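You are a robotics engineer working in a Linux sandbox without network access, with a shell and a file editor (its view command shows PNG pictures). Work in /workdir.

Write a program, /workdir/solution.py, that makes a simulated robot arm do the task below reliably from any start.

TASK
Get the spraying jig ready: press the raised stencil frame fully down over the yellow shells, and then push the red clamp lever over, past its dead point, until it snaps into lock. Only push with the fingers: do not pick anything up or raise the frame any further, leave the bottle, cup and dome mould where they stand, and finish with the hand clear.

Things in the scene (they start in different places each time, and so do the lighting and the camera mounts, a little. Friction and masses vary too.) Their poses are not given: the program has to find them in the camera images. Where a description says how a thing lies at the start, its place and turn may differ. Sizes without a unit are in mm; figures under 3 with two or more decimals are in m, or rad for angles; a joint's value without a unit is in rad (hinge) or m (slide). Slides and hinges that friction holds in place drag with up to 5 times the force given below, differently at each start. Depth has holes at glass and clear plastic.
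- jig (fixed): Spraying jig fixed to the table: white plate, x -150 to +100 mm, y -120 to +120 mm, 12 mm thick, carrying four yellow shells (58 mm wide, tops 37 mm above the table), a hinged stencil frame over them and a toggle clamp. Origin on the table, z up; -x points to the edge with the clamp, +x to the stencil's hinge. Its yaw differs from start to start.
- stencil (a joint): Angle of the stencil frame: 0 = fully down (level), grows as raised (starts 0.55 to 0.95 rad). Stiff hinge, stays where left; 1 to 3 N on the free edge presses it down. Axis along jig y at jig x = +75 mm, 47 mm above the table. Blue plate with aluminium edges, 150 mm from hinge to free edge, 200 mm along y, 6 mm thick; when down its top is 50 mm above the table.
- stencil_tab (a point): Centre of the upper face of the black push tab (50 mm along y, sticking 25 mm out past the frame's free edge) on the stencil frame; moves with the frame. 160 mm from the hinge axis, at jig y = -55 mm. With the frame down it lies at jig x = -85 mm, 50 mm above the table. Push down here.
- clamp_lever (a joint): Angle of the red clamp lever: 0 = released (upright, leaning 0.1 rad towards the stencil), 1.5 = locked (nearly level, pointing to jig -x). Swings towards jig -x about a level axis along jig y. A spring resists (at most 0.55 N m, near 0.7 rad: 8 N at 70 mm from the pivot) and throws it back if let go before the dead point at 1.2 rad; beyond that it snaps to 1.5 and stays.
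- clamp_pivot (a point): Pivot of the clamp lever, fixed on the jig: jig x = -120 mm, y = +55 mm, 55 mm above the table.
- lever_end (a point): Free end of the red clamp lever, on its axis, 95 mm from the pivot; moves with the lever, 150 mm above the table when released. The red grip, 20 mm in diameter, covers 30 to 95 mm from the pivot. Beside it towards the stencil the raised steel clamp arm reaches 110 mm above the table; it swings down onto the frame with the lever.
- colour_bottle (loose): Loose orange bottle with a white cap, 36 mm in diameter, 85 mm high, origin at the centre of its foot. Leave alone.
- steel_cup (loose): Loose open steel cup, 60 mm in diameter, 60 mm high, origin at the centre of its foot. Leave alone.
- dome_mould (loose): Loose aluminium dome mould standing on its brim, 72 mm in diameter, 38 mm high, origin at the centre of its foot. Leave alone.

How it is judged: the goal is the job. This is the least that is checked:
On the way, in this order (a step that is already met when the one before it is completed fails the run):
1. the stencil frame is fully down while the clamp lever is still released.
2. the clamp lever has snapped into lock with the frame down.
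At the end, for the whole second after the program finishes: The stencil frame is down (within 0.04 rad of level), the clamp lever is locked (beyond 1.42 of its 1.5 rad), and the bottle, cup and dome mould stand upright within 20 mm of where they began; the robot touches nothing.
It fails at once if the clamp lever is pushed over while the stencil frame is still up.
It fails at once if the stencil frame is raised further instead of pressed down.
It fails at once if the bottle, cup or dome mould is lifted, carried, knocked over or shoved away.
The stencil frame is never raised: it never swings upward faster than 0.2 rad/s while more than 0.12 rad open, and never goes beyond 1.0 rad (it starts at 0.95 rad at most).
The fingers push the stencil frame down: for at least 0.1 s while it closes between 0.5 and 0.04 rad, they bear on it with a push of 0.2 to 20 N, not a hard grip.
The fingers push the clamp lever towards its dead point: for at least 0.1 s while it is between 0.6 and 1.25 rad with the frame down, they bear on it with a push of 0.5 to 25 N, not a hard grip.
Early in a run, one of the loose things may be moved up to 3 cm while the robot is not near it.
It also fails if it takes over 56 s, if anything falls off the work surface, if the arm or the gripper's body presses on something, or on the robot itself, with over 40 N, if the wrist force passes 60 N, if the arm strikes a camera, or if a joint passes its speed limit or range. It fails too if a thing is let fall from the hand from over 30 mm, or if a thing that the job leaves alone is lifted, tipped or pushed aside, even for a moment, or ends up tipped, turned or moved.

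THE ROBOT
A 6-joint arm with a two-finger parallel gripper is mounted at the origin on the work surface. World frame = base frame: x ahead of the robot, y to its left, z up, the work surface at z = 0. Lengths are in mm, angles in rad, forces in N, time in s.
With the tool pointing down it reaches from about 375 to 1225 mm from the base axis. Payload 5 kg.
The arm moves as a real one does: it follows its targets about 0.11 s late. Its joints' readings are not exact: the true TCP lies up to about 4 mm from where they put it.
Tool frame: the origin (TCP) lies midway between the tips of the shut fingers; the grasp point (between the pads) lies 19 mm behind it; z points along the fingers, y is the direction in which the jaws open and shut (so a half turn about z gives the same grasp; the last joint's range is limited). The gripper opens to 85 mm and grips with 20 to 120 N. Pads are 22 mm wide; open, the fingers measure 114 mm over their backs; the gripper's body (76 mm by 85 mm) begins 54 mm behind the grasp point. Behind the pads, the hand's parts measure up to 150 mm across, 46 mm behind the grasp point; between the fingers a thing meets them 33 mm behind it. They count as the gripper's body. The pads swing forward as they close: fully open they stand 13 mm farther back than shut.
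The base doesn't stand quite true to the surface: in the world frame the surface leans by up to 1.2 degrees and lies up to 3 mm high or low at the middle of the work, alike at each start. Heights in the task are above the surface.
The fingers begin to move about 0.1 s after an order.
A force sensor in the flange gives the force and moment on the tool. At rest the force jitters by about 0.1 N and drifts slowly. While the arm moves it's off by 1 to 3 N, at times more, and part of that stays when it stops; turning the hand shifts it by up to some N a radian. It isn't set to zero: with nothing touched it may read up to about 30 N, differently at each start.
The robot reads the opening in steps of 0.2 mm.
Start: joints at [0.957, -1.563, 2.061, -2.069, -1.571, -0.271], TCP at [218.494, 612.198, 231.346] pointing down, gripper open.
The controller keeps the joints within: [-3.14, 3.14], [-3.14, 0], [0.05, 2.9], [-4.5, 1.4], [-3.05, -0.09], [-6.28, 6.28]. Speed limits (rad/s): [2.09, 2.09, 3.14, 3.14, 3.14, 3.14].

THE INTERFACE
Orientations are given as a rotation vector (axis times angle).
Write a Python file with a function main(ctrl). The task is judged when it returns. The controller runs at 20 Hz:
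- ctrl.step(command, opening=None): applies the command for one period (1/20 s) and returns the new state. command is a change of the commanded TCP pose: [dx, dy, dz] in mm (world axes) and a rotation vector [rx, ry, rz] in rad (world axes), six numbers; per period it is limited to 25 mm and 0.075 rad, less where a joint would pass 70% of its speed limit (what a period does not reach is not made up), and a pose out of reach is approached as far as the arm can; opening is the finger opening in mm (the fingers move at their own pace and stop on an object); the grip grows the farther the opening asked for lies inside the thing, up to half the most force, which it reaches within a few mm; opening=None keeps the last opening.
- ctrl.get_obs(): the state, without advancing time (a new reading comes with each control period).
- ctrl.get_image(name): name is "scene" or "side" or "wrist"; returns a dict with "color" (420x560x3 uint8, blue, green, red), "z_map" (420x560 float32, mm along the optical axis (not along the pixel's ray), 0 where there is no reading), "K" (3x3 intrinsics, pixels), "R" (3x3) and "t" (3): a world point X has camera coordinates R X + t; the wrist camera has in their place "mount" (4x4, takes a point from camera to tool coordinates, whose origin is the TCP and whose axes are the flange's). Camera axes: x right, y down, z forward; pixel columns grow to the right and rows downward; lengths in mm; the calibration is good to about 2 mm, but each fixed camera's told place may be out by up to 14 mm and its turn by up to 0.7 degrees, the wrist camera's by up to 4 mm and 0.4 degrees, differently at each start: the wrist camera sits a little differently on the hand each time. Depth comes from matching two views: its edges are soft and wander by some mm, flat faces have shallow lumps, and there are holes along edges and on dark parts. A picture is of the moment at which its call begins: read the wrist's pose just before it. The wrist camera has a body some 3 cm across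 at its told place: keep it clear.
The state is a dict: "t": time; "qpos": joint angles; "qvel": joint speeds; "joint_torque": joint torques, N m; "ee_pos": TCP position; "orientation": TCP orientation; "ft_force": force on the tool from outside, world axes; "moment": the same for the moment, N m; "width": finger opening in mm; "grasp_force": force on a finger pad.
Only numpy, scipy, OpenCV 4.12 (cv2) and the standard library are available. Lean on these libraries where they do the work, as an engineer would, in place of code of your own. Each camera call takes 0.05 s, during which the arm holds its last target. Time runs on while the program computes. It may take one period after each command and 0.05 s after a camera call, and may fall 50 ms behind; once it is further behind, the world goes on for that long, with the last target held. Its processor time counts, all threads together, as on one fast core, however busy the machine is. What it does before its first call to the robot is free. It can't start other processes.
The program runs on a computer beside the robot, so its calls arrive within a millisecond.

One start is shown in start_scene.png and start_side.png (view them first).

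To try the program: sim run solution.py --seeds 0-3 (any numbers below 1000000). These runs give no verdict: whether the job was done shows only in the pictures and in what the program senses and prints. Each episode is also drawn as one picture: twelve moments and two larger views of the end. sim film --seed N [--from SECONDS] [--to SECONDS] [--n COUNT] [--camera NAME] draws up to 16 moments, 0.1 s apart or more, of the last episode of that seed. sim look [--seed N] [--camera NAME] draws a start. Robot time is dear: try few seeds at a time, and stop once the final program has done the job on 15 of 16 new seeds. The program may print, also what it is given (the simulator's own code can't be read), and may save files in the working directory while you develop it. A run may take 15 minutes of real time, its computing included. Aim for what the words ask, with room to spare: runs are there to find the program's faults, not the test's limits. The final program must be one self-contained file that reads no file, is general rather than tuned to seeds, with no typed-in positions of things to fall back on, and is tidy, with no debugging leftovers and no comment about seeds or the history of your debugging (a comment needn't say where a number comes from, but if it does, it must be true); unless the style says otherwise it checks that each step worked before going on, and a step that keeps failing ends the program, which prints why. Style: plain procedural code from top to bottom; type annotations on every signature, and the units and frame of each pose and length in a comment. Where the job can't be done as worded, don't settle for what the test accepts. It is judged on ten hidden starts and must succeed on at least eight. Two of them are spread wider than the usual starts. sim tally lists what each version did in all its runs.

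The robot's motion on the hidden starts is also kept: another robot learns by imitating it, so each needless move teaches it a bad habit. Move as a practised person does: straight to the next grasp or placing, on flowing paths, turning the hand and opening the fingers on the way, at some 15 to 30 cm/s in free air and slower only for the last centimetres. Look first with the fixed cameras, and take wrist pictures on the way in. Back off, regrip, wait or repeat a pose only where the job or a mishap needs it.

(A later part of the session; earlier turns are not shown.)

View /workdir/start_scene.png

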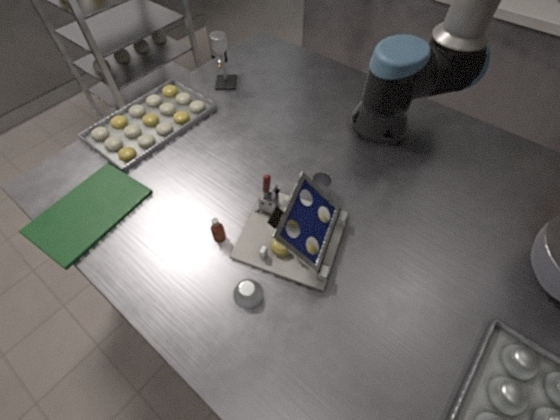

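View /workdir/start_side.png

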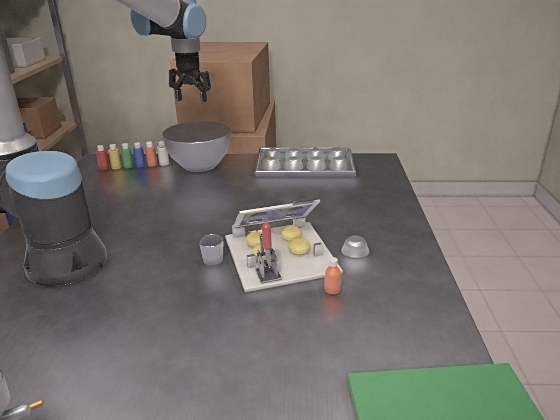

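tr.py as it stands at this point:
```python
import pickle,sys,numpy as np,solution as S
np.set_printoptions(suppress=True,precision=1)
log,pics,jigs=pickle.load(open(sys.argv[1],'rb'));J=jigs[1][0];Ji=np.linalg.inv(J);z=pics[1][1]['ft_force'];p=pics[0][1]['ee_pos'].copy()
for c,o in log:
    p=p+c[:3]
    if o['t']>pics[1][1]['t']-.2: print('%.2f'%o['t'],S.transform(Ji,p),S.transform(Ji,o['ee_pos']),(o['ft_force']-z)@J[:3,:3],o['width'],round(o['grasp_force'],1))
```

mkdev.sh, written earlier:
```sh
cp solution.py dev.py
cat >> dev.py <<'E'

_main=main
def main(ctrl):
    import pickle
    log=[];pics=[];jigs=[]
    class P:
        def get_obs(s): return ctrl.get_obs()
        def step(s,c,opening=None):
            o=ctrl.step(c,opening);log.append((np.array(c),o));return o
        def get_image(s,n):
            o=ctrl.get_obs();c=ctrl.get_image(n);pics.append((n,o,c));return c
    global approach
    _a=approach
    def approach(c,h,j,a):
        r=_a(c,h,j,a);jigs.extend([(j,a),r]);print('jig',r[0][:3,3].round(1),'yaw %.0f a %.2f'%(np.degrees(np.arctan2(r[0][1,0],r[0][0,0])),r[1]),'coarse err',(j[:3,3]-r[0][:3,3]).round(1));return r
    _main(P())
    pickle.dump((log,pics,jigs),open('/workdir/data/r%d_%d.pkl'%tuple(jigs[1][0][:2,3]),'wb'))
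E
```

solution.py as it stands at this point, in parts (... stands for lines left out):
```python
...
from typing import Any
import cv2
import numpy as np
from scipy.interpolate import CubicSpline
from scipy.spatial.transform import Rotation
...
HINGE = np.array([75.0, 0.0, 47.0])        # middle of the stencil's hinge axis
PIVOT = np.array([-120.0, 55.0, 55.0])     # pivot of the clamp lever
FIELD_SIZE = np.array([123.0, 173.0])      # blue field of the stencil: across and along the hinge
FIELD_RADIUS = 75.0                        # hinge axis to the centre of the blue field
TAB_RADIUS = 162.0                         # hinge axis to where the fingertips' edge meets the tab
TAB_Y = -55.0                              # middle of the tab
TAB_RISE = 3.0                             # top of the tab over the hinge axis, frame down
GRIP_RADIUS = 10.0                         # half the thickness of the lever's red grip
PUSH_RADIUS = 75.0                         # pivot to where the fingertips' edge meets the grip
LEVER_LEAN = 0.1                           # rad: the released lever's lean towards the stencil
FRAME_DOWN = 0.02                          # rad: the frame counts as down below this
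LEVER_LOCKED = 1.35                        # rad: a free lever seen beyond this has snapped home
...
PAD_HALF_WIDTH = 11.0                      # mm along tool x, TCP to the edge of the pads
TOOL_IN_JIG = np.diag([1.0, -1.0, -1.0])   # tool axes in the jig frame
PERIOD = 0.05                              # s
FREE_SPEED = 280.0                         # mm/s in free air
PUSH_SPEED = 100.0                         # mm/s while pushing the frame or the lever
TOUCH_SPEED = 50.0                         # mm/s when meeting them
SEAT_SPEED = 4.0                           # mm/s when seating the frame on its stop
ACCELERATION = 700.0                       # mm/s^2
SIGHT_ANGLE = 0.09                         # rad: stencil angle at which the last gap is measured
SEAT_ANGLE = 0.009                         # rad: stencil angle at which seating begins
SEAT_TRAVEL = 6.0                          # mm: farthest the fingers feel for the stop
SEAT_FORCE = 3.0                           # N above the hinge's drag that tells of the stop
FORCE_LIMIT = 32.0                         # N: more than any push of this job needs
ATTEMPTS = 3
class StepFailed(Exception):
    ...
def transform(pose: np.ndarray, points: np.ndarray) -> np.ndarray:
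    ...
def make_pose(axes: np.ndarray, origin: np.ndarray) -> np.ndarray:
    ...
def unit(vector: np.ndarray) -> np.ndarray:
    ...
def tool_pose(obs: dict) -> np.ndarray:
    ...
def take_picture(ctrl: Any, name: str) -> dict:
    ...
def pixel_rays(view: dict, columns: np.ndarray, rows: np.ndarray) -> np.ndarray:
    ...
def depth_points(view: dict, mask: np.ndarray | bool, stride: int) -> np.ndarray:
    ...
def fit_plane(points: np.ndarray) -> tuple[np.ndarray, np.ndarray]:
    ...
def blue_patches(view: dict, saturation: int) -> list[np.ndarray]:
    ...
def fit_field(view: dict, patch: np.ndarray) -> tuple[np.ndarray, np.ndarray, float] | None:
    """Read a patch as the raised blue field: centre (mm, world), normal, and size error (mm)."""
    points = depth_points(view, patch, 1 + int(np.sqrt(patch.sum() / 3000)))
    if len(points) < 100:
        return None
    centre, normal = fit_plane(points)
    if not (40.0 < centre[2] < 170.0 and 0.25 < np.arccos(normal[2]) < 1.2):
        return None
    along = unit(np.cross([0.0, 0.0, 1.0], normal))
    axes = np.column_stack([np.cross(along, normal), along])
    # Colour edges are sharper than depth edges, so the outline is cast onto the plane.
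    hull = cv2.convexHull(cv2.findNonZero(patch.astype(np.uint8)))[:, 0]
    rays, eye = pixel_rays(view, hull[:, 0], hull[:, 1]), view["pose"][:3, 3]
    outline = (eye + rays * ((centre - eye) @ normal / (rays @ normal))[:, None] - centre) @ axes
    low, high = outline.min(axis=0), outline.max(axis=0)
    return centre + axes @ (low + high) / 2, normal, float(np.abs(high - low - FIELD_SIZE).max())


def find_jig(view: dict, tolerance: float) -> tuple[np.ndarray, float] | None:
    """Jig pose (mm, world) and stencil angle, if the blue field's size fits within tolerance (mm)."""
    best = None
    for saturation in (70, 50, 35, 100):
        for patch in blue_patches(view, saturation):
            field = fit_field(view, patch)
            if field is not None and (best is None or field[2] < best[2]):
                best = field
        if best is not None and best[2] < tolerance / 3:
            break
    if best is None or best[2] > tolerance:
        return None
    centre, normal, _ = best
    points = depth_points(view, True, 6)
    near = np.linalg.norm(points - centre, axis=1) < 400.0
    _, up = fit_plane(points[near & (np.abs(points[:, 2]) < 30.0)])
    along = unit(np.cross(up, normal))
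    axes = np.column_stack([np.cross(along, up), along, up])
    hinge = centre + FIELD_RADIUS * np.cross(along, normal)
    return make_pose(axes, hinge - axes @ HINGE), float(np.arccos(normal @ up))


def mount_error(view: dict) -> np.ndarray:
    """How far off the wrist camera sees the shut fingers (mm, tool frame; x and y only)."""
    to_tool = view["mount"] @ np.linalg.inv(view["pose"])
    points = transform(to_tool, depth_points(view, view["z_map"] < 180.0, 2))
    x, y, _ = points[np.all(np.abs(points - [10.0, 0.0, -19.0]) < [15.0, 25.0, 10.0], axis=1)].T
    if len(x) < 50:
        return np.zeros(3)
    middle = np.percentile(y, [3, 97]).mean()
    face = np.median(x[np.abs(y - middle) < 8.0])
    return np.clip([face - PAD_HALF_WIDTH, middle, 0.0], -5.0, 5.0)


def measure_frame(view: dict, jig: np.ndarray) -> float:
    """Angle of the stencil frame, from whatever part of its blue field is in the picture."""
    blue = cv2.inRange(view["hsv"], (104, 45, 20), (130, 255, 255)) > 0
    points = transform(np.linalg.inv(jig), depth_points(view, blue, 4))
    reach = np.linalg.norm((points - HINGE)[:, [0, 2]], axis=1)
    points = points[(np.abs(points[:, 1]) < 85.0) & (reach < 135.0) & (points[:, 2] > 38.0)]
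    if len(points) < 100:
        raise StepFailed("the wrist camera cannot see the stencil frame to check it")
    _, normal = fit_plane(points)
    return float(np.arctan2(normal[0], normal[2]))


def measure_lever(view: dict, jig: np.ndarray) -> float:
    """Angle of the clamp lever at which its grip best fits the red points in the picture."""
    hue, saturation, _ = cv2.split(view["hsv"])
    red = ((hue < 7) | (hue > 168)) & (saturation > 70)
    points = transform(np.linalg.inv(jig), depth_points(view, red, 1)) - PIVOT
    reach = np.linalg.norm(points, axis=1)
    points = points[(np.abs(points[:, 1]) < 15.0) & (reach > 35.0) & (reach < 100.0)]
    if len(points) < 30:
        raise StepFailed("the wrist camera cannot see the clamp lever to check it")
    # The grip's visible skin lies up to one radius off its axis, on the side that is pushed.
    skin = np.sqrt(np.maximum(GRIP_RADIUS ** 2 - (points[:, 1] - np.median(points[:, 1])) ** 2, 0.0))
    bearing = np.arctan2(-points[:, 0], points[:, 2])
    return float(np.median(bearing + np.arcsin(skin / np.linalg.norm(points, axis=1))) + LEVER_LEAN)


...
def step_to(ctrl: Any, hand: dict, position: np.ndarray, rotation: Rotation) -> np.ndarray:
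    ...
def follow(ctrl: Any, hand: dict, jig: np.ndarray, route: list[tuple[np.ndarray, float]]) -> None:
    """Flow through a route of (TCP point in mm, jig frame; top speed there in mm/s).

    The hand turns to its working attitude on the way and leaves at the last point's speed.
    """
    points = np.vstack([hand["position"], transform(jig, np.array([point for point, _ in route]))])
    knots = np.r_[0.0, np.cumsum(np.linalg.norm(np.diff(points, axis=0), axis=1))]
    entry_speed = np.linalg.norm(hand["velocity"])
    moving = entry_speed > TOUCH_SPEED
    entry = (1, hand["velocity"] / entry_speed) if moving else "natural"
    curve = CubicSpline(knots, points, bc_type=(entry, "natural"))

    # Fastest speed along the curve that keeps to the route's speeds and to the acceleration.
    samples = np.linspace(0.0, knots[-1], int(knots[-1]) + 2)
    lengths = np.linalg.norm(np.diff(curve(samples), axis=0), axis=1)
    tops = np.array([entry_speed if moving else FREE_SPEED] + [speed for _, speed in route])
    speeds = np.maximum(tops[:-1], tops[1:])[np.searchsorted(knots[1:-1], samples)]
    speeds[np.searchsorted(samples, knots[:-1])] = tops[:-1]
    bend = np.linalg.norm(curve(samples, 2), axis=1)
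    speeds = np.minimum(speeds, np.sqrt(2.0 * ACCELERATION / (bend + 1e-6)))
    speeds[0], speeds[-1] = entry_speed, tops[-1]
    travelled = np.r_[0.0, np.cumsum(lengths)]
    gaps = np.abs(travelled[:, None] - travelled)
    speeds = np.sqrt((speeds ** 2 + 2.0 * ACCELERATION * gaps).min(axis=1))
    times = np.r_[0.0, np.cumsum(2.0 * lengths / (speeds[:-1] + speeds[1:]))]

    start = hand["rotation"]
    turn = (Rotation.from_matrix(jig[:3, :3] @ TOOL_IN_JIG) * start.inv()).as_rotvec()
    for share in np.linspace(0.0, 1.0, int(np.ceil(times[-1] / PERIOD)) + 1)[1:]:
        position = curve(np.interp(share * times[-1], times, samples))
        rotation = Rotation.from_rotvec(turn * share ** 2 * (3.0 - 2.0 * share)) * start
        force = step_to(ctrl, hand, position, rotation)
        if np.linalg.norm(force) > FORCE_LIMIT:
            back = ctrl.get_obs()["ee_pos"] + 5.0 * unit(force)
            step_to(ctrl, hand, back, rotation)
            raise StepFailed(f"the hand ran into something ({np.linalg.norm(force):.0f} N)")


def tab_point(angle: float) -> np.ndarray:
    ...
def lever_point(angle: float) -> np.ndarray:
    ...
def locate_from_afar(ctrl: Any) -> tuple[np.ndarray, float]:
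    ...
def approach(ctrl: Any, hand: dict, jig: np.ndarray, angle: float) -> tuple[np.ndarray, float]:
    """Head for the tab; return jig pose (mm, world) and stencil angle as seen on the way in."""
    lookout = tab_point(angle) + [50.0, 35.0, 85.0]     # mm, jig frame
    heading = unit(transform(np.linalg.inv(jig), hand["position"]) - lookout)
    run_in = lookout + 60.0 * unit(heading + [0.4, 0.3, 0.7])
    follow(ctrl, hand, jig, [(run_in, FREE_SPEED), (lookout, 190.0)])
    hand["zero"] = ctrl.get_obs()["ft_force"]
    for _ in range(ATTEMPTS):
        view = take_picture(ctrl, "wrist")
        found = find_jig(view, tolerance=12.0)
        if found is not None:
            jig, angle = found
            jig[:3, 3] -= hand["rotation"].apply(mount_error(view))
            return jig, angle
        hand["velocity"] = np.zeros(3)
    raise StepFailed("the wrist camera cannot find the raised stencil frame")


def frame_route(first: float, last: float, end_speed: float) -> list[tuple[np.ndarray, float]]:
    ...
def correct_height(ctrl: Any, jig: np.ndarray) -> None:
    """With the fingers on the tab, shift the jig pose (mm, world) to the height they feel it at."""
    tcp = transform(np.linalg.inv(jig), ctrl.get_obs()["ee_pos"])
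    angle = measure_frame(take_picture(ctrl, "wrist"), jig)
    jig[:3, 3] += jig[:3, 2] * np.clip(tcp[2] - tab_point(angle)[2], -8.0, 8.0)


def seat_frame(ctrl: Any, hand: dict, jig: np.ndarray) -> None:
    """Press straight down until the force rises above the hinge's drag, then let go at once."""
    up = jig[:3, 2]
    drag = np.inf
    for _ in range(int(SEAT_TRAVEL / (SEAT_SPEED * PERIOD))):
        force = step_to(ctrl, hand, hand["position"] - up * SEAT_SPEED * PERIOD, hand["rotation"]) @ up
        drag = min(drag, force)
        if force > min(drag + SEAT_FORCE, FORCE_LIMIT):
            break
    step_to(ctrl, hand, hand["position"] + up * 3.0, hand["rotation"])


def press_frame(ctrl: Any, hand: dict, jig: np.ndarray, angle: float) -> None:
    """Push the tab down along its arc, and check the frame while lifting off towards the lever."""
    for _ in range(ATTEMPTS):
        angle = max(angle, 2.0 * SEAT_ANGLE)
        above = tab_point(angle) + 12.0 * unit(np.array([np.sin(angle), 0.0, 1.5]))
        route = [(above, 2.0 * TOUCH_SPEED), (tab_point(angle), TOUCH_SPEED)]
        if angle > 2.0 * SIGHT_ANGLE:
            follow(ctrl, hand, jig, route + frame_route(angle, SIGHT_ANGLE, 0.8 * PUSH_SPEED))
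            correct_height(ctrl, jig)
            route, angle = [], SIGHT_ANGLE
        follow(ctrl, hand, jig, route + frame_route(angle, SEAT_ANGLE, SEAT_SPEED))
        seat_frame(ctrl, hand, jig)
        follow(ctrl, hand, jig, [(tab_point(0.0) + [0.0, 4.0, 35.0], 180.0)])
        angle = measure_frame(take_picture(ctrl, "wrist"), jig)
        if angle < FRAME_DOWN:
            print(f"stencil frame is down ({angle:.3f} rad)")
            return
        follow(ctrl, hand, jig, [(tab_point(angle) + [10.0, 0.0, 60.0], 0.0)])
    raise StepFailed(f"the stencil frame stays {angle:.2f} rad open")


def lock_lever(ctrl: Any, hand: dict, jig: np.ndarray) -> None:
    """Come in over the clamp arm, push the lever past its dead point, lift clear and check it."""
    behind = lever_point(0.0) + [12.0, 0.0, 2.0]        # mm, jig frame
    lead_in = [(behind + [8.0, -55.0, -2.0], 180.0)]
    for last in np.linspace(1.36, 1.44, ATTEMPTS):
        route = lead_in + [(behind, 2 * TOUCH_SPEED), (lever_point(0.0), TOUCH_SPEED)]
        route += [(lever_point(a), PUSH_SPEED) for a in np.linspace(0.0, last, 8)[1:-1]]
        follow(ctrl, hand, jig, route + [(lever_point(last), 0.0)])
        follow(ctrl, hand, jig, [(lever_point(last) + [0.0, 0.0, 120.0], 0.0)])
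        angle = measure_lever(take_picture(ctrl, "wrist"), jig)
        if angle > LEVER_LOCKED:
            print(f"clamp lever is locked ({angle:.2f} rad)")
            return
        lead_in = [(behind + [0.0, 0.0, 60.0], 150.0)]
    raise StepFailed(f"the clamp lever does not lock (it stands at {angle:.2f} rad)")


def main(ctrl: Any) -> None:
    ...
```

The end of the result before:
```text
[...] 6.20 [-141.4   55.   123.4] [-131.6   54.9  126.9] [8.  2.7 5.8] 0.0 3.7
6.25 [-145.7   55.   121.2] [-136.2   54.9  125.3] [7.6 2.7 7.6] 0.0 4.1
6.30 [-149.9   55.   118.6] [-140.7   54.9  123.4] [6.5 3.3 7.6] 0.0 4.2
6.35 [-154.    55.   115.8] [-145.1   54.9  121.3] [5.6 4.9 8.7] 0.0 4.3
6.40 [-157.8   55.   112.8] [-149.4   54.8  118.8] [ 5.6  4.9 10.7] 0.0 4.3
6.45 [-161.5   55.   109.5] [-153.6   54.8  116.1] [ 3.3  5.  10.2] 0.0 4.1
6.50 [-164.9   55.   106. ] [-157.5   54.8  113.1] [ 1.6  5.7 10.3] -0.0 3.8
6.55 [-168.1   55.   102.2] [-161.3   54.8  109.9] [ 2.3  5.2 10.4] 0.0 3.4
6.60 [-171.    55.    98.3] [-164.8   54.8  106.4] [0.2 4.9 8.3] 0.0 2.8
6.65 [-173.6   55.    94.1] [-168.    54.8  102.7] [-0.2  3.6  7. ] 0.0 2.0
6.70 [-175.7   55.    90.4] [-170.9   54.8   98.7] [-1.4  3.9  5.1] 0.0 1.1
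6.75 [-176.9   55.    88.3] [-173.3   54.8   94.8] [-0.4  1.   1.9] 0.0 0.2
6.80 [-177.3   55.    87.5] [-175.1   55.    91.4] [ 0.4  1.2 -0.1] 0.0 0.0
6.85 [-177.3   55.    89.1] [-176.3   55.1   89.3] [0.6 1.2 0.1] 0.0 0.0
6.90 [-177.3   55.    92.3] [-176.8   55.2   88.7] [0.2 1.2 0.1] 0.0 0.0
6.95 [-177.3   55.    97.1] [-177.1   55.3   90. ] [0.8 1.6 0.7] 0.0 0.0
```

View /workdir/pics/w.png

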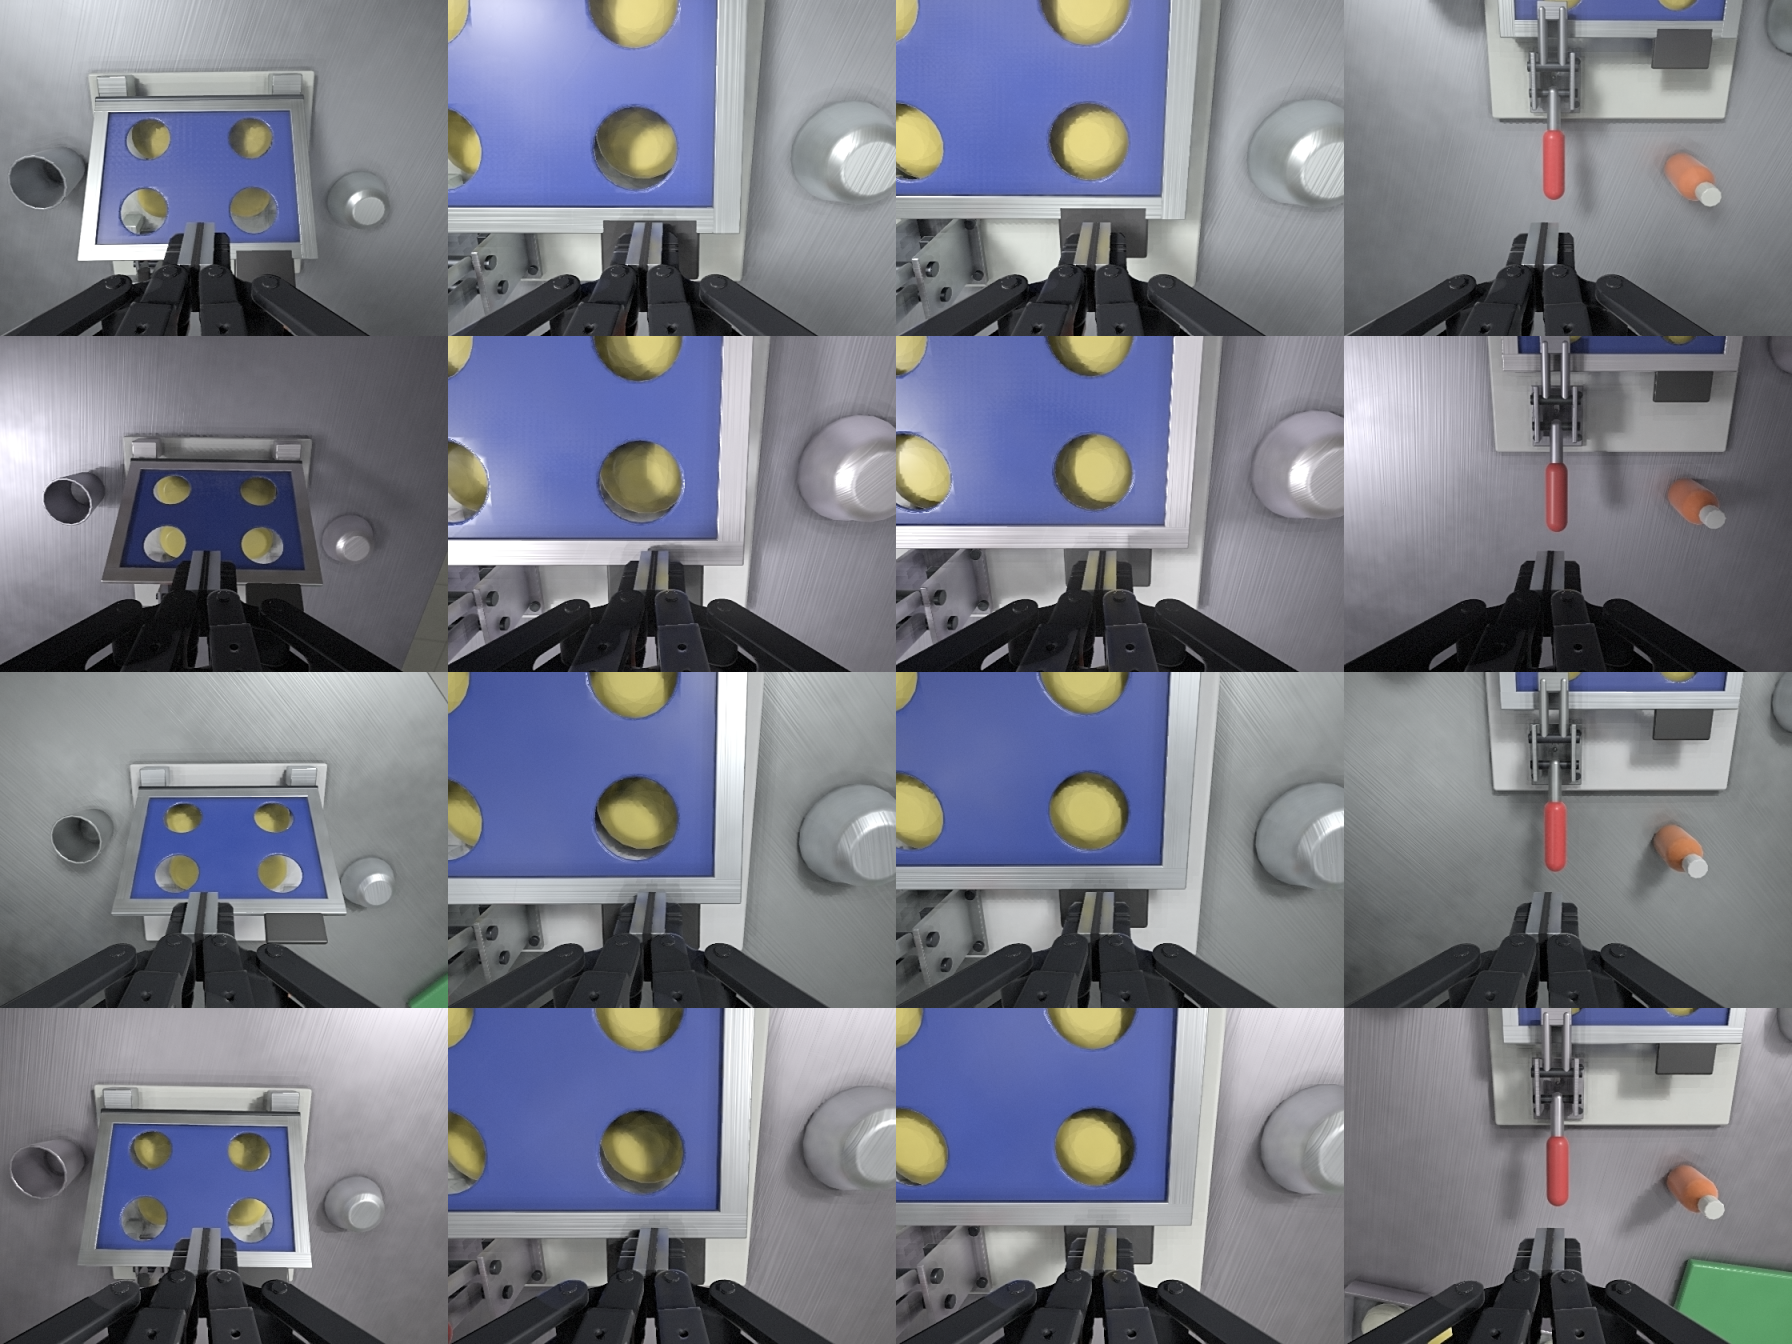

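```bash
cd /workdir; python3 - <<'E'
s=open('solution.py').read()
def r(a,b):
    global s
    assert s.count(a)==1,a
    s=s.replace(a,b)
r('''    if not (40.0 < centre[2] < 170.0 and''','''    # A raised field's height (mm, world frame) and slope (rad) rule out other blue things.
    if not (40.0 < centre[2] < 170.0 and''')
r('''    points = depth_points(view, True, 6)
''','''    # The table around the jig (mm, world frame) gives the jig's z axis.
    points = depth_points(view, True, 6)
''')
r('''    x, y, _ = points[''','''    # Keep a box around the pads (mm, tool frame).
    x, y, _ = points[''')
r('''    reach = np.linalg.norm((points - HINGE)''','''    # Keep what lies within the field's sweep and above the shells (mm, jig frame).
    reach = np.linalg.norm((points - HINGE)''')
r('''    reach = np.linalg.norm(points, axis=1)
''','''    # Keep what lies within the grip's sweep (mm from the pivot, jig axes).
    reach = np.linalg.norm(points, axis=1)
''')
r('''            back = ctrl.get_obs()["ee_pos"] + 5.0 * unit(force)
''','''            back = ctrl.get_obs()["ee_pos"] + 5.0 * unit(force)     # mm, world frame
''')
r('''    lookout = tab_point(angle) + [50.0, 35.0, 85.0]     # mm, jig frame
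''','''    # The whole field is in view from the lookout; the run-in slopes down to it (mm, jig frame).
    lookout = tab_point(angle) + [50.0, 35.0, 85.0]
''')
r('''    step_to(ctrl, hand, hand["position"] + up * 3.0, hand["rotation"])
''','''    step_to(ctrl, hand, hand["position"] + up * 3.0, hand["rotation"])     # mm, world frame
''')
r('''towards the lever."""
''','''towards the lever.

    The jig pose is in the world frame; route points and their offsets are in mm, jig frame.
    """
''')
r('''lift clear and check it."""
    behind = lever_point(0.0) + [12.0, 0.0, 2.0]        # mm, jig frame
''','''lift clear and check it.

    The jig pose is in the world frame; route points and their offsets are in mm, jig frame.
    """
    behind = lever_point(0.0) + [12.0, 0.0, 2.0]
''')
r("np.linspace(1.36, 1.44, ATTEMPTS):","np.linspace(1.36, 1.44, ATTEMPTS):     # rad: a further try pushes a little farther")
r("to the height they feel it at.","so that the tab meets them.")
open('solution.py','w').write(s)
E
sh mkdev.sh; python3 - <<'E'
s=open('dev.py').read()
s=s.replace("np.linspace(1.36, 1.44, ATTEMPTS):","[1.0,1.40,1.44]:")
s=s.replace('''        follow(ctrl, hand, jig, route + frame_route(angle, SEAT_ANGLE, SEAT_SPEED))
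''','''        follow(ctrl, hand, jig, route + frame_route(angle, SEAT_ANGLE if _ else 0.08, SEAT_SPEED))
''')
open('fault.py','w').write(s)
E
rm data/r*; sim run fault.py --seeds 8; python3 tr.py data/r* | awk 'NR>35 && NR%3==0'
```

```text
seed 8: ran (14.8 s)
  peaks (forces smoothed over 0.04 s; joint_speed as a share of its limit): {'wrist_N': 11.07, 'joint_speed': 0.24}
  printed:
    jig [613.6 248.1   5.5] yaw 96 a 0.65 coarse err [ 7.1 -1.2 -9.1]
    stencil frame is down (0.001 rad)
    clamp lever is locked (1.48 rad)
seed 8 drawn, picture: /workdir/pics/film_19_8.png
1 run
3.90 [-75.1 -55.   67.7] [-73.7 -55.2  77.7] [-1.7  0.9  2.9] -0.0 1.5
4.10 [-75.2 -55.   62.9] [-75.4 -55.2  65.8] [-1.9  1.1  2.2] -0.0 1.4
4.25 [-75.2 -55.   62.3] [-75.5 -55.2  63.1] [-1.7  1.1  2.7] -0.0 1.4
4.40 [-75.2 -55.   61.7] [-75.5 -55.2  62.4] [-1.9  1.2  3. ] -0.0 1.4
4.55 [-75.2 -55.   61.1] [-75.5 -55.2  61.8] [-1.7  1.5  3.1] -0.0 1.4
4.70 [-75.2 -55.   60.5] [-75.5 -55.2  61.2] [-1.6  1.4  3.2] -0.0 1.4
4.85 [-75.2 -55.   59.9] [-75.5 -55.2  60.6] [-1.7  1.2  3. ] -0.0 1.4
5.00 [-75.2 -55.   59.3] [-75.5 -55.2  60. ] [-1.9  1.4  3.1] -0.0 1.4
5.15 [-75.2 -55.   58.7] [-75.5 -55.2  59.4] [-2.4  1.   3.3] -0.0 1.4
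5.30 [-75.2 -55.   58.1] [-75.5 -55.2  58.8] [-2.5  1.   3. ] -0.0 1.4
5.45 [-75.2 -55.   57.5] [-75.5 -55.2  58.2] [-2.3  1.1  3.3] -0.0 1.4
5.60 [-75.2 -55.   56.9] [-75.5 -55.2  57.6] [-2.   1.   2.9] -0.0 1.4
5.75 [-75.4 -54.3  69.3] [-75.3 -54.7  60.5] [ 0.5  1.  -2. ] 0.0 0.0
5.95 [-75.4 -50.1  93. ] [-75.8 -52.   81.8] [ 0.5 -0.3 -0.2] 0.0 0.0
6.10 [-68.6 -53.2 111.3] [-73.  -51.1  99.6] [-0.   1.5  0.5] 0.0 0.0
6.25 [-65.7 -55.  117.2] [-67.5 -54.2 113.6] [0.9 0.9 0.4] 0.0 0.0
6.40 [-68.3 -55.  107.7] [-66.6 -55.3 114.8] [0.8 0.6 0.3] 0.0 0.0
6.55 [-73.6 -55.   84.5] [-70.  -55.4 101.1] [0.5 0.3 0.7] 0.0 0.0
6.70 [-75.5 -55.   65.6] [-74.3 -55.1  78. ] [ 0.5  0.2 -1.9] 0.0 0.0
6.85 [-75.8 -55.   54.7] [-75.6 -54.9  61.6] [ 0.6  1.4 -0.7] 0.0 0.0
7.00 [-76.  -55.   51.3] [-75.9 -54.9  53.2] [1.2 2.3 2.4] 0.0 1.4
7.15 [-76.  -55.   50.7] [-76.  -54.9  51.1] [1.  3.5 2.8] 0.0 1.4
7.30 [-76.  -55.   50.1] [-76.  -54.9  50.5] [0.8 5.3 6.8] 0.0 3.7
7.45 [-76.  -54.6  61.8] [-76.  -54.7  53.5] [ 1.   0.7 -1.8] 0.0 0.0
7.60 [-76. -51.  85.] [-76.  -53.4  68.8] [ 0.9  0.5 -1. ] 0.0 0.0
7.80 [-75.4 -38.8 108.4] [-75.9 -47.6  93.6] [ 1.  -0.6  0. ] 0.0 0.0
7.95 [-73.5 -16.6 123.1] [-74.9 -32.1 113.4] [0.4 0.3 0.1] 0.0 0.0
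8.10 [-70.4   8.9 130.6] [-72.6  -8.9 125.8] [1.5 1.  0.4] 0.0 0.0
8.25 [-68.6  35.5 133.4] [-69.7  17.1 131.8] [ 0.6  1.1 -0.7] 0.0 0.0
8.40 [-78.7  54.8 130.9] [-71.   42.9 133. ] [ 1.8  1.3 -0.2] 0.0 0.0
8.55 [-91.9  55.  128.6] [-83.2  54.3 129.9] [ 0.8  1.1 -0.4] 0.0 0.0
8.70 [-104.6   55.   130.6] [-95.2  55.  129.3] [4.3 1.  2.1] 0.0 1.4
8.85 [-119.5   55.   129.9] [-109.    54.9  130.5] [6.1 1.1 0.7] 0.0 2.4
9.00 [-133.9   55.   126.4] [-123.7   54.8  129.1] [6.1 2.1 5.2] 0.0 3.5
9.15 [-147.5   55.   120.2] [-137.9   54.7  124.9] [6.8 2.1 6.9] 0.0 4.2
9.30 [-158.9   55.   111.8] [-151.1   54.6  117.9] [ 4.1  4.  10.5] 0.0 4.3
9.45 [-161.5   55.   111.1] [-160.    54.7  111.3] [0.8 3.7 6.8] 0.0 3.1
9.60 [-161.5   55.   125.5] [-161.2   55.3  115. ] [ 6.  -0.  -1.1] 0.0 1.7
9.75 [-161.5   55.   153.9] [-161.2   55.3  133.5] [3.3 0.1 0.3] 0.0 1.1
9.90 [-161.5   55.   191.2] [-161.5   55.   165.8] [ 0.1  0.2 -0.6] 0.0 0.0
10.05 [-161.5   55.   217. ] [-161.6   54.6  199.8] [ 1.2  0.3 -0.1] 0.0 0.0
10.20 [-161.5   55.   228.6] [-161.6   54.7  221.2] [0.7 0.4 0.4] 0.0 0.0
10.40 [-156.3   55.   228.8] [-160.8   54.8  229.3] [ 0.   0.8 -0.7] 0.0 0.0
10.55 [-135.6   55.   225.6] [-150.4   54.9  228. ] [-0.4  0.9 -0.7] 0.0 0.0
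10.70 [-101.7   55.   213.5] [-125.2   54.7  222.7] [0.  1.1 0.5] 0.0 0.0
10.85 [-80.1  55.  191.5] [-94.2  54.6 206.5] [ 2.3  1.8 -0.4] 0.0 0.0
11.00 [-71.4  55.  170.9] [-77.5  55.  185.3] [2.2 0.9 0. ] 0.0 0.0
11.15 [-68.9  55.  148.7] [-70.3  54.9 164. ] [ 2.1  0.8 -0.2] 0.0 0.0
11.30 [-78.8  55.  131. ] [-71.5  55.  142.2] [ 2.1  0.2 -0.3] 0.0 0.0
11.45 [-92.   55.  128.6] [-83.2  55.3 130.2] [ 1.2  1.  -1.7] 0.0 0.0
11.60 [-104.7   55.   130.4] [-95.2  55.  129.2] [4.7 1.1 2.6] 0.0 1.4
11.75 [-119.6   55.   130. ] [-109.1   55.   130.4] [ 6.1  1.1 -0.3] 0.0 2.3
11.90 [-134.1   55.   126.4] [-123.8   54.9  129. ] [7.  2.5 3.9] 0.0 3.5
12.05 [-147.6   55.   120.1] [-138.    54.8  124.7] [6.9 1.8 4.9] 0.0 4.2
12.20 [-159.7   55.   111.2] [-151.3   54.7  117.7] [4.7 4.7 9.6] 0.0 4.3
12.35 [-169.8   55.   100.1] [-163.    54.7  108.2] [1.1 4.6 9.4] 0.0 3.1
12.50 [-177.    55.    87.8] [-172.3   54.7   96.4] [-0.2  0.5  1.4] 0.0 0.6
12.65 [-178.6   55.    86.4] [-177.6   55.1   86.5] [ 0.5  1.3 -0.9] 0.0 0.0
12.80 [-178.6   55.   100.7] [-178.5   55.3   90.2] [ 0.3  0.7 -1.2] 0.0 0.0
12.95 [-178.6   55.   129.1] [-178.6   55.2  108.9] [ 0.8  0.3 -2.2] 0.0 0.0
13.10 [-178.6   55.   166.5] [-178.6   55.   141.1] [ 1.4  0.5 -1.6] 0.0 0.0
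13.25 [-178.6   55.   192.2] [-178.7   54.6  175. ] [ 1.1  0.6 -0.4] 0.0 0.0
13.40 [-178.6   55.   203.8] [-178.7   54.7  196.5] [ 1.1  1.4 -0.2] 0.0 0.0
```

```bash
cd /workdir; sim run solution.py --seeds 1000-1007
```

```text
seed 1000: ran (9.85 s)
  peaks (forces smoothed over 0.04 s; joint_speed as a share of its limit): {'wrist_N': 13.75, 'joint_speed': 0.23}
  printed:
    stencil frame is down (0.001 rad)
    clamp lever is locked (1.44 rad)
seed 1001: ran (10.1 s)
  peaks (forces smoothed over 0.04 s; joint_speed as a share of its limit): {'wrist_N': 12.07, 'joint_speed': 0.37}
  printed:
    stencil frame is down (0.001 rad)
    clamp lever is locked (1.50 rad)
seed 1002: ran (10.05 s)
  peaks (forces smoothed over 0.04 s; joint_speed as a share of its limit): {'wrist_N': 11.96, 'joint_speed': 0.32}
  printed:
    stencil frame is down (0.001 rad)
    clamp lever is locked (1.43 rad)
seed 1003: ran (9.35 s)
  peaks (forces smoothed over 0.04 s; joint_speed as a share of its limit): {'wrist_N': 13.81, 'joint_speed': 0.4}
  printed:
    stencil frame is down (0.002 rad)
    clamp lever is locked (1.50 rad)
seed 1004: ran (10.15 s)
  peaks (forces smoothed over 0.04 s; joint_speed as a share of its limit): {'wrist_N': 14.43, 'joint_speed': 0.24}
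  printed:
    stencil frame is down (-0.000 rad)
    clamp lever is locked (1.46 rad)
seed 1005: ran (9.9 s)
  peaks (forces smoothed over 0.04 s; joint_speed as a share of its limit): {'wrist_N': 13.67, 'joint_speed': 0.22}
  printed:
    stencil frame is down (0.001 rad)
    clamp lever is locked (1.47 rad)
seed 1006: ran (9.8 s)
  peaks (forces smoothed over 0.04 s; joint_speed as a share of its limit): {'wrist_N': 13.33, 'joint_speed': 0.23}
  printed:
    stencil frame is down (0.002 rad)
    clamp lever is locked (1.52 rad)
seed 1007: ran (9.25 s)
  peaks (forces smoothed over 0.04 s; joint_speed as a share of its limit): {'wrist_N': 13.8, 'joint_speed': 0.26}
  printed:
    stencil frame is down (0.001 rad)
    clamp lever is locked (1.53 rad)
seed 1000 drawn, picture: /workdir/pics/film_27_1000.png
seed 1001 drawn, picture: /workdir/pics/film_27_1001.png
seed 1002 drawn, picture: /workdir/pics/film_27_1002.png
seed 1003 drawn, picture: /workdir/pics/film_27_1003.png
seed 1004 drawn, picture: /workdir/pics/film_27_1004.png
seed 1005 drawn, picture: /workdir/pics/film_27_1005.png
seed 1006 drawn, picture: /workdir/pics/film_27_1006.png
seed 1007 drawn, picture: /workdir/pics/film_27_1007.png
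8 run
```

```bash
cd /workdir; sim run solution.py --seeds 1008-1015 | grep -v drawn; python3 - <<'E'
import cv2,glob,numpy as np
for name,rng in (('a',range(1000,1008)),('b',range(1008,1016))):
    T=[]
    for s in rng:
        im=cv2.imread(glob.glob(f'pics/film_*_{s}.png')[0])
        first=cv2.resize(im[30:200,70:240],(300,300));last=cv2.resize(im[480:650,970:1140],(300,300))
        t=np.hstack([first,last,cv2.resize(im[675:,:600],(400,300))]);cv2.putText(t,str(s),(5,20),0,.7,(0,255,255),2);T.append(t)
    cv2.imwrite(f'pics/end_{name}.png',np.vstack([np.hstack(T[i:i+2]) for i in range(0,8,2)]))
E
sim tally
```

View /workdir/pics/end_a.png

View /workdir/pics/end_b.png

```text
seed 1008: ran (9.65 s)
  peaks (forces smoothed over 0.04 s; joint_speed as a share of its limit): {'wrist_N': 12.37, 'joint_speed': 0.36}
  printed:
    stencil frame is down (0.000 rad)
    clamp lever is locked (1.46 rad)
seed 1009: ran (10.3 s)
  peaks (forces smoothed over 0.04 s; joint_speed as a share of its limit): {'wrist_N': 15.7, 'joint_speed': 0.28}
  printed:
    stencil frame is down (0.002 rad)
    clamp lever is locked (1.51 rad)
seed 1010: ran (9.55 s)
  peaks (forces smoothed over 0.04 s; joint_speed as a share of its limit): {'wrist_N': 14.74, 'joint_speed': 0.48}
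  printed:
    stencil frame is down (0.000 rad)
    clamp lever is locked (1.51 rad)
seed 1011: ran (10.0 s)
  peaks (forces smoothed over 0.04 s; joint_speed as a share of its limit): {'wrist_N': 13.18, 'joint_speed': 0.26}
  printed:
    stencil frame is down (0.000 rad)
    clamp lever is locked (1.50 rad)
seed 1012: ran (9.85 s)
  peaks (forces smoothed over 0.04 s; joint_speed as a share of its limit): {'wrist_N': 11.59, 'joint_speed': 0.33}
  printed:
    stencil frame is down (0.001 rad)
    clamp lever is locked (1.50 rad)
seed 1013: ran (10.2 s)
  peaks (forces smoothed over 0.04 s; joint_speed as a share of its limit): {'wrist_N': 12.44, 'joint_speed': 0.26}
  printed:
    stencil frame is down (-0.000 rad)
    clamp lever is locked (1.45 rad)
seed 1014: ran (9.4 s)
  peaks (forces smoothed over 0.04 s; joint_speed as a share of its limit): {'wrist_N': 10.1, 'joint_speed': 0.34}
  printed:
    stencil frame is down (-0.000 rad)
    clamp lever is locked (1.49 rad)
seed 1015: ran (9.5 s)
  peaks (forces smoothed over 0.04 s; joint_speed as a share of its limit): {'wrist_N': 11.49, 'joint_speed': 0.28}
  printed:
    stencil frame is down (-0.000 rad)
    clamp lever is locked (1.50 rad)
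8 run
version 1, grab.py: 6 runs, on seeds 0-5; peak wrist force 0 N, highest fall 0 mm, largest shift of a thing to be left alone 0 mm
version 2, probe.py: 2 runs, on seeds 0,5; peak wrist force 2 N, highest fall 0 mm, largest shift of a thing to be left alone 0 mm
version 3, dev.py: 2 runs, on seeds 0,5; peak wrist force 44 N, highest fall 0 mm, largest shift of a thing to be left alone 0 mm
version 4, dev.py: 2 runs, on seeds 0,5; peak wrist force 14 N, highest fall 0 mm, largest shift of a thing to be left alone 0 mm
version 5, dev.py: 6 runs, on seeds 1-4,6-7; peak wrist force 14 N, highest fall 0 mm, largest shift of a thing to be left alone 0 mm
version 6, fault.py: 1 runs, on seeds 8; peak wrist force 11 N, highest fall 0 mm, largest shift of a thing to be left alone 0 mm
version 7, solution.py as it stands: 16 runs, on seeds 1000-1015; peak wrist force 16 N, highest fall 0 mm, largest shift of a thing to be left alone 0 mm
```

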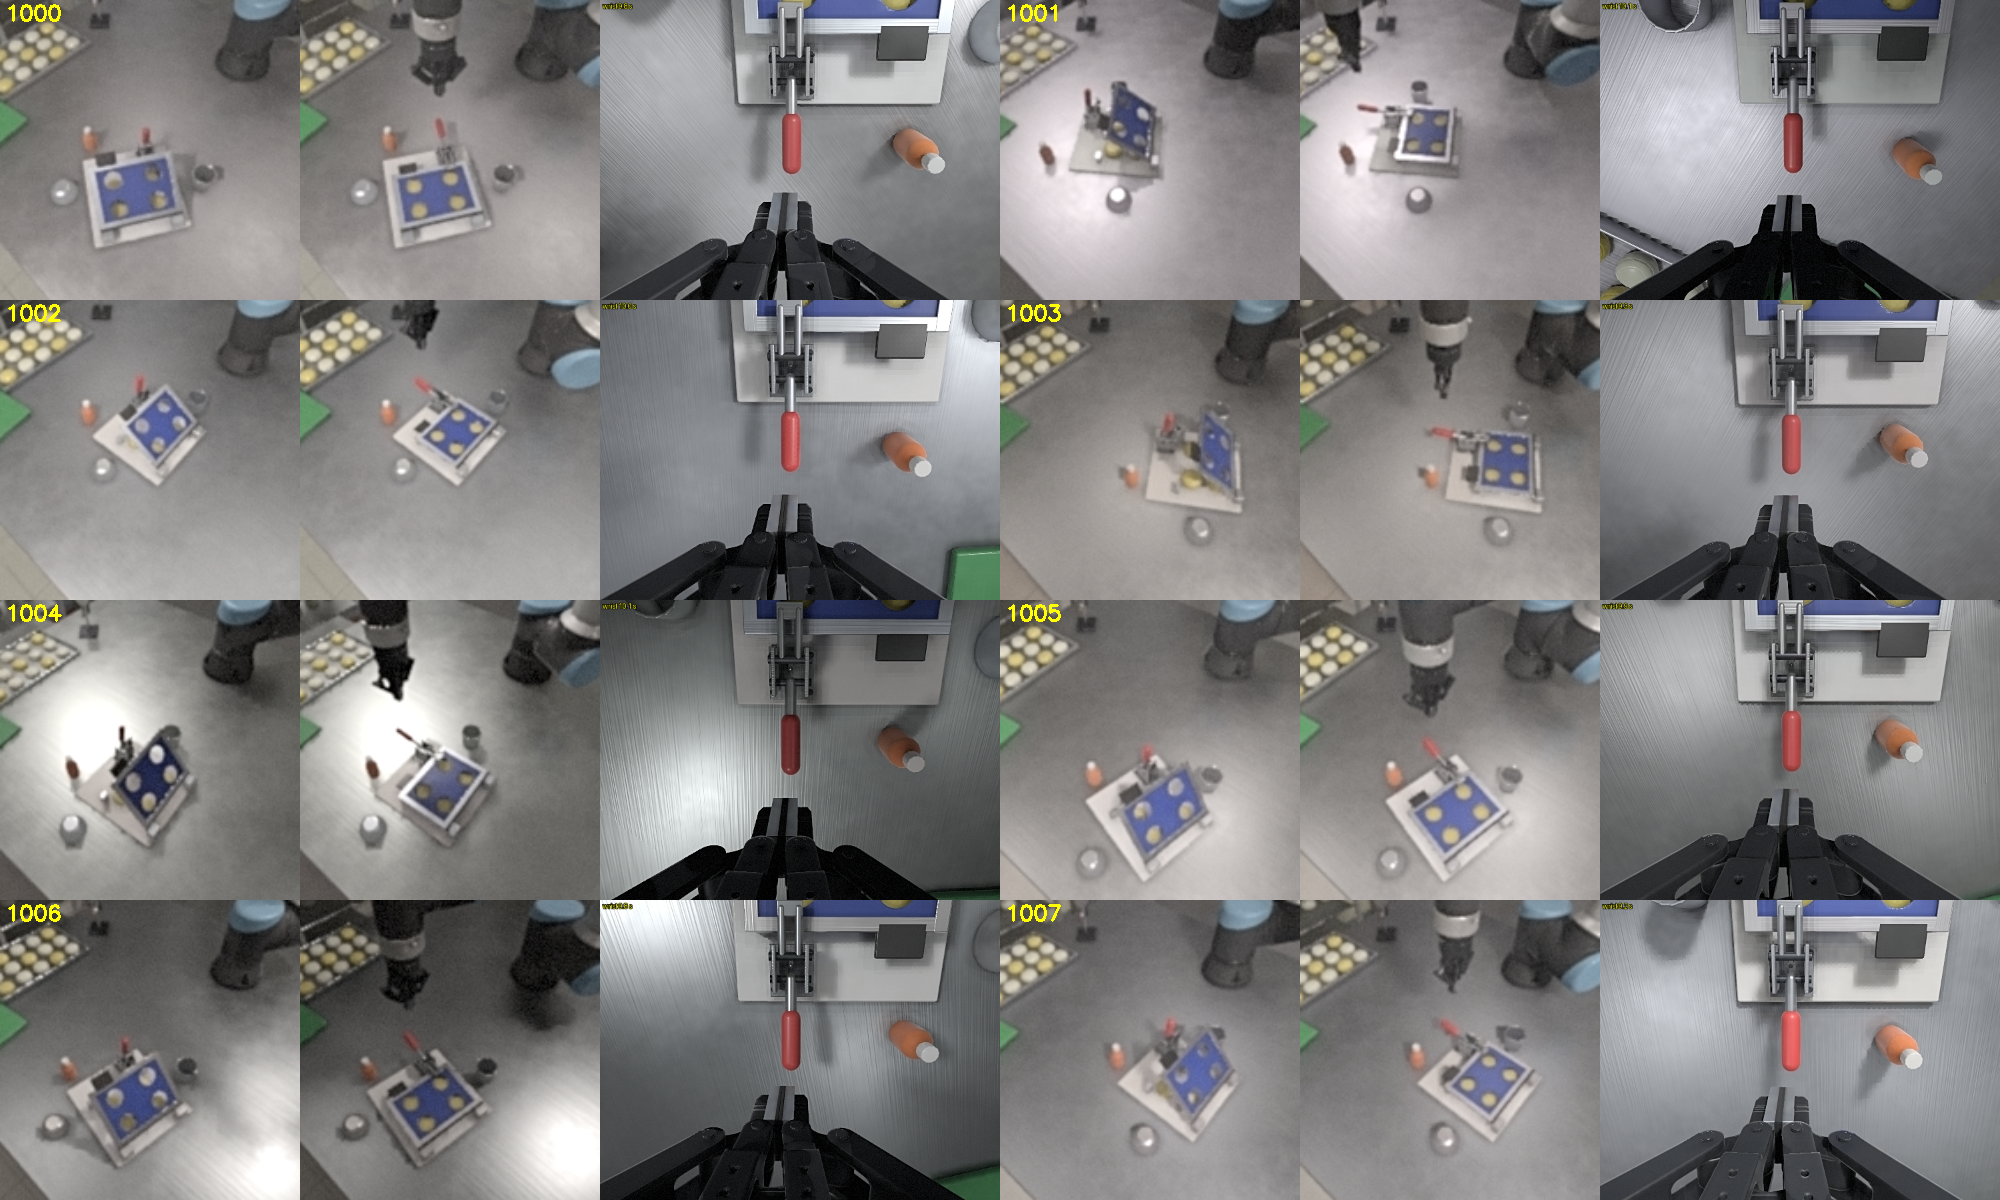

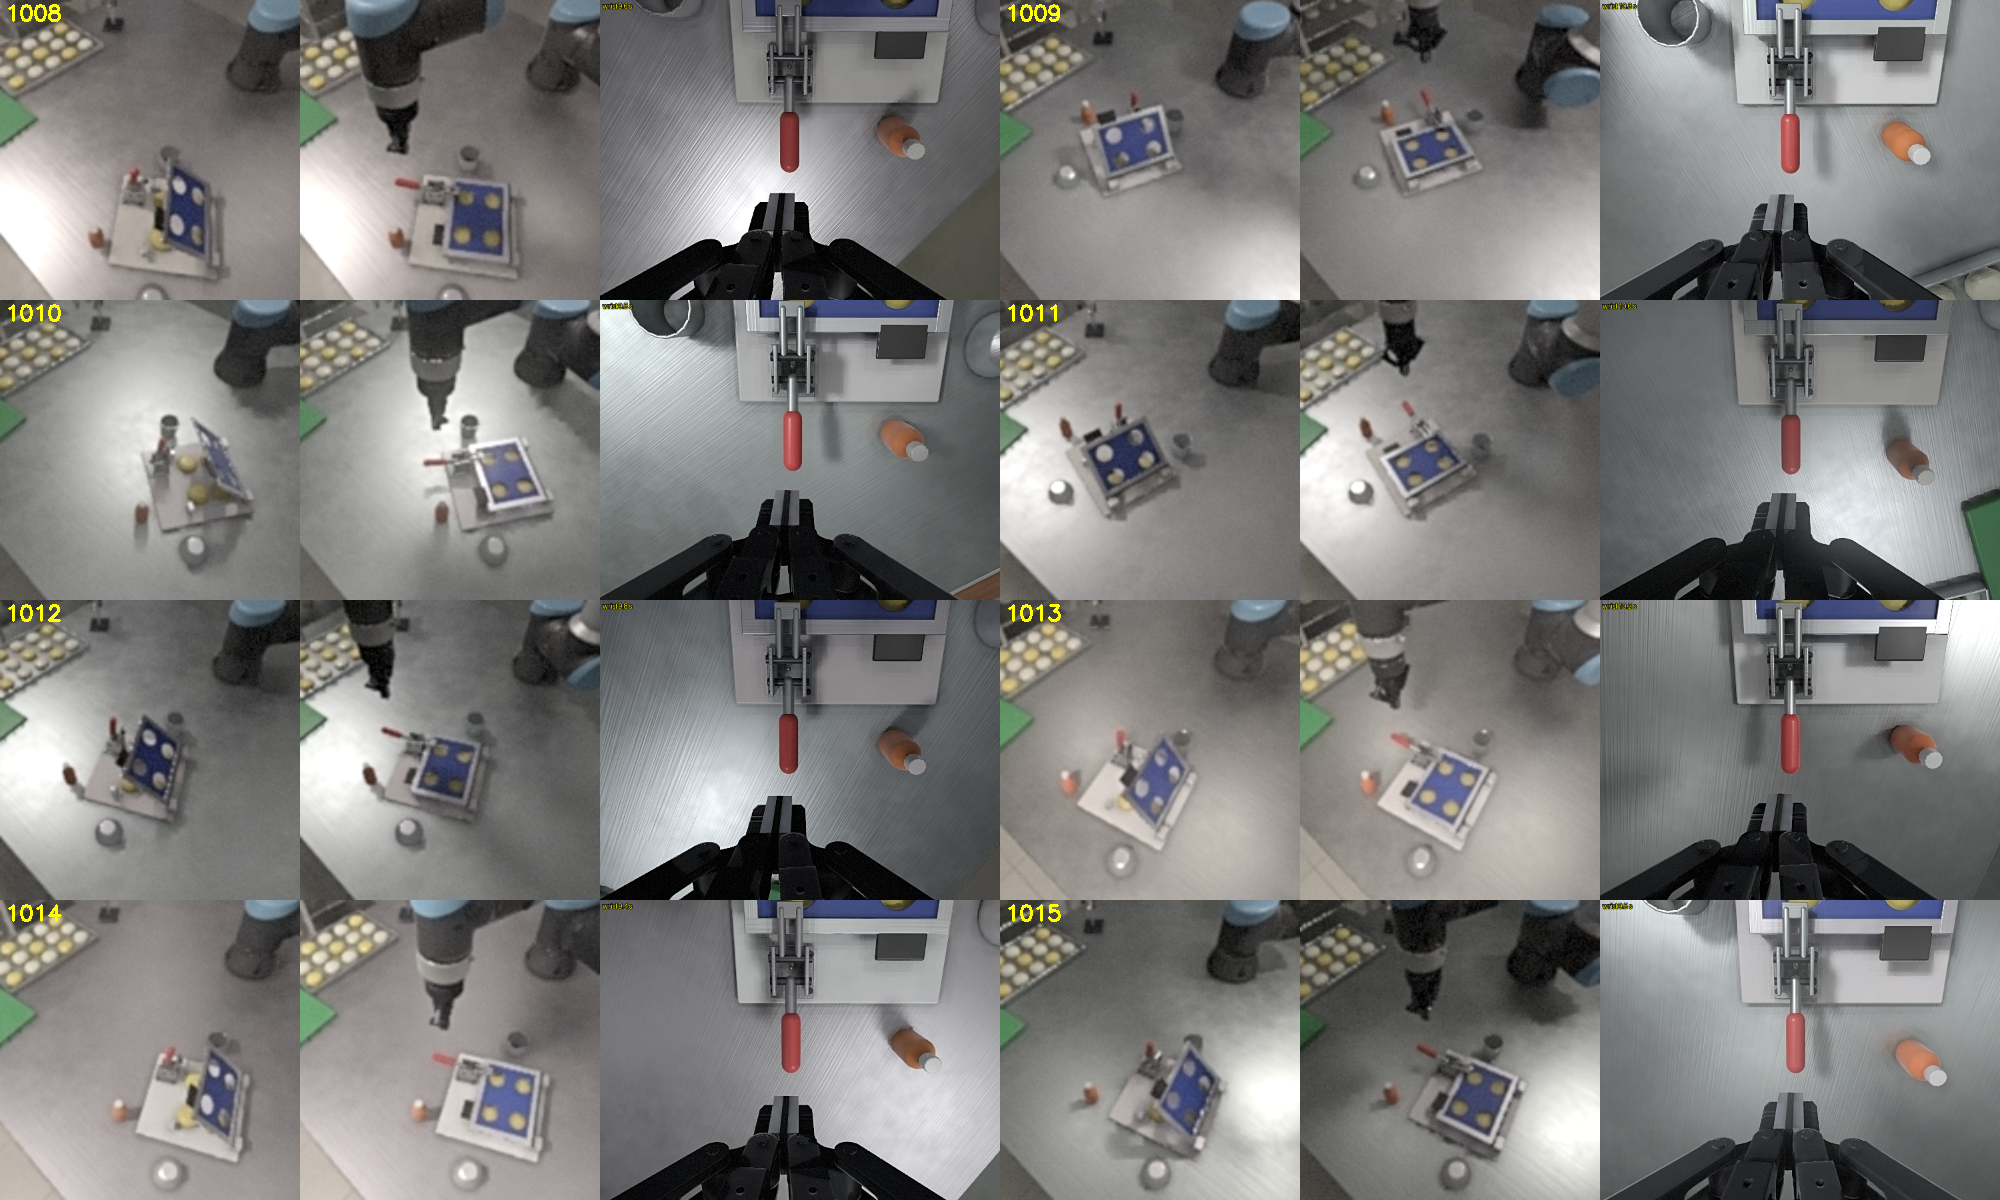

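```bash
cd /workdir; rm -rf data __pycache__ dev.py fault.py grab.py probe.py off.py off2.py mock.py view.py tr.py summ.py mkdev.sh; ls; sim tally | tail -1
```

```text
pics
solution.py
start_scene.png
start_side.png
version 7, solution.py as it stands: 16 runs, on seeds 1000-1015; peak wrist force 16 N, highest fall 0 mm, largest shift of a thing to be left alone 0 mm
```

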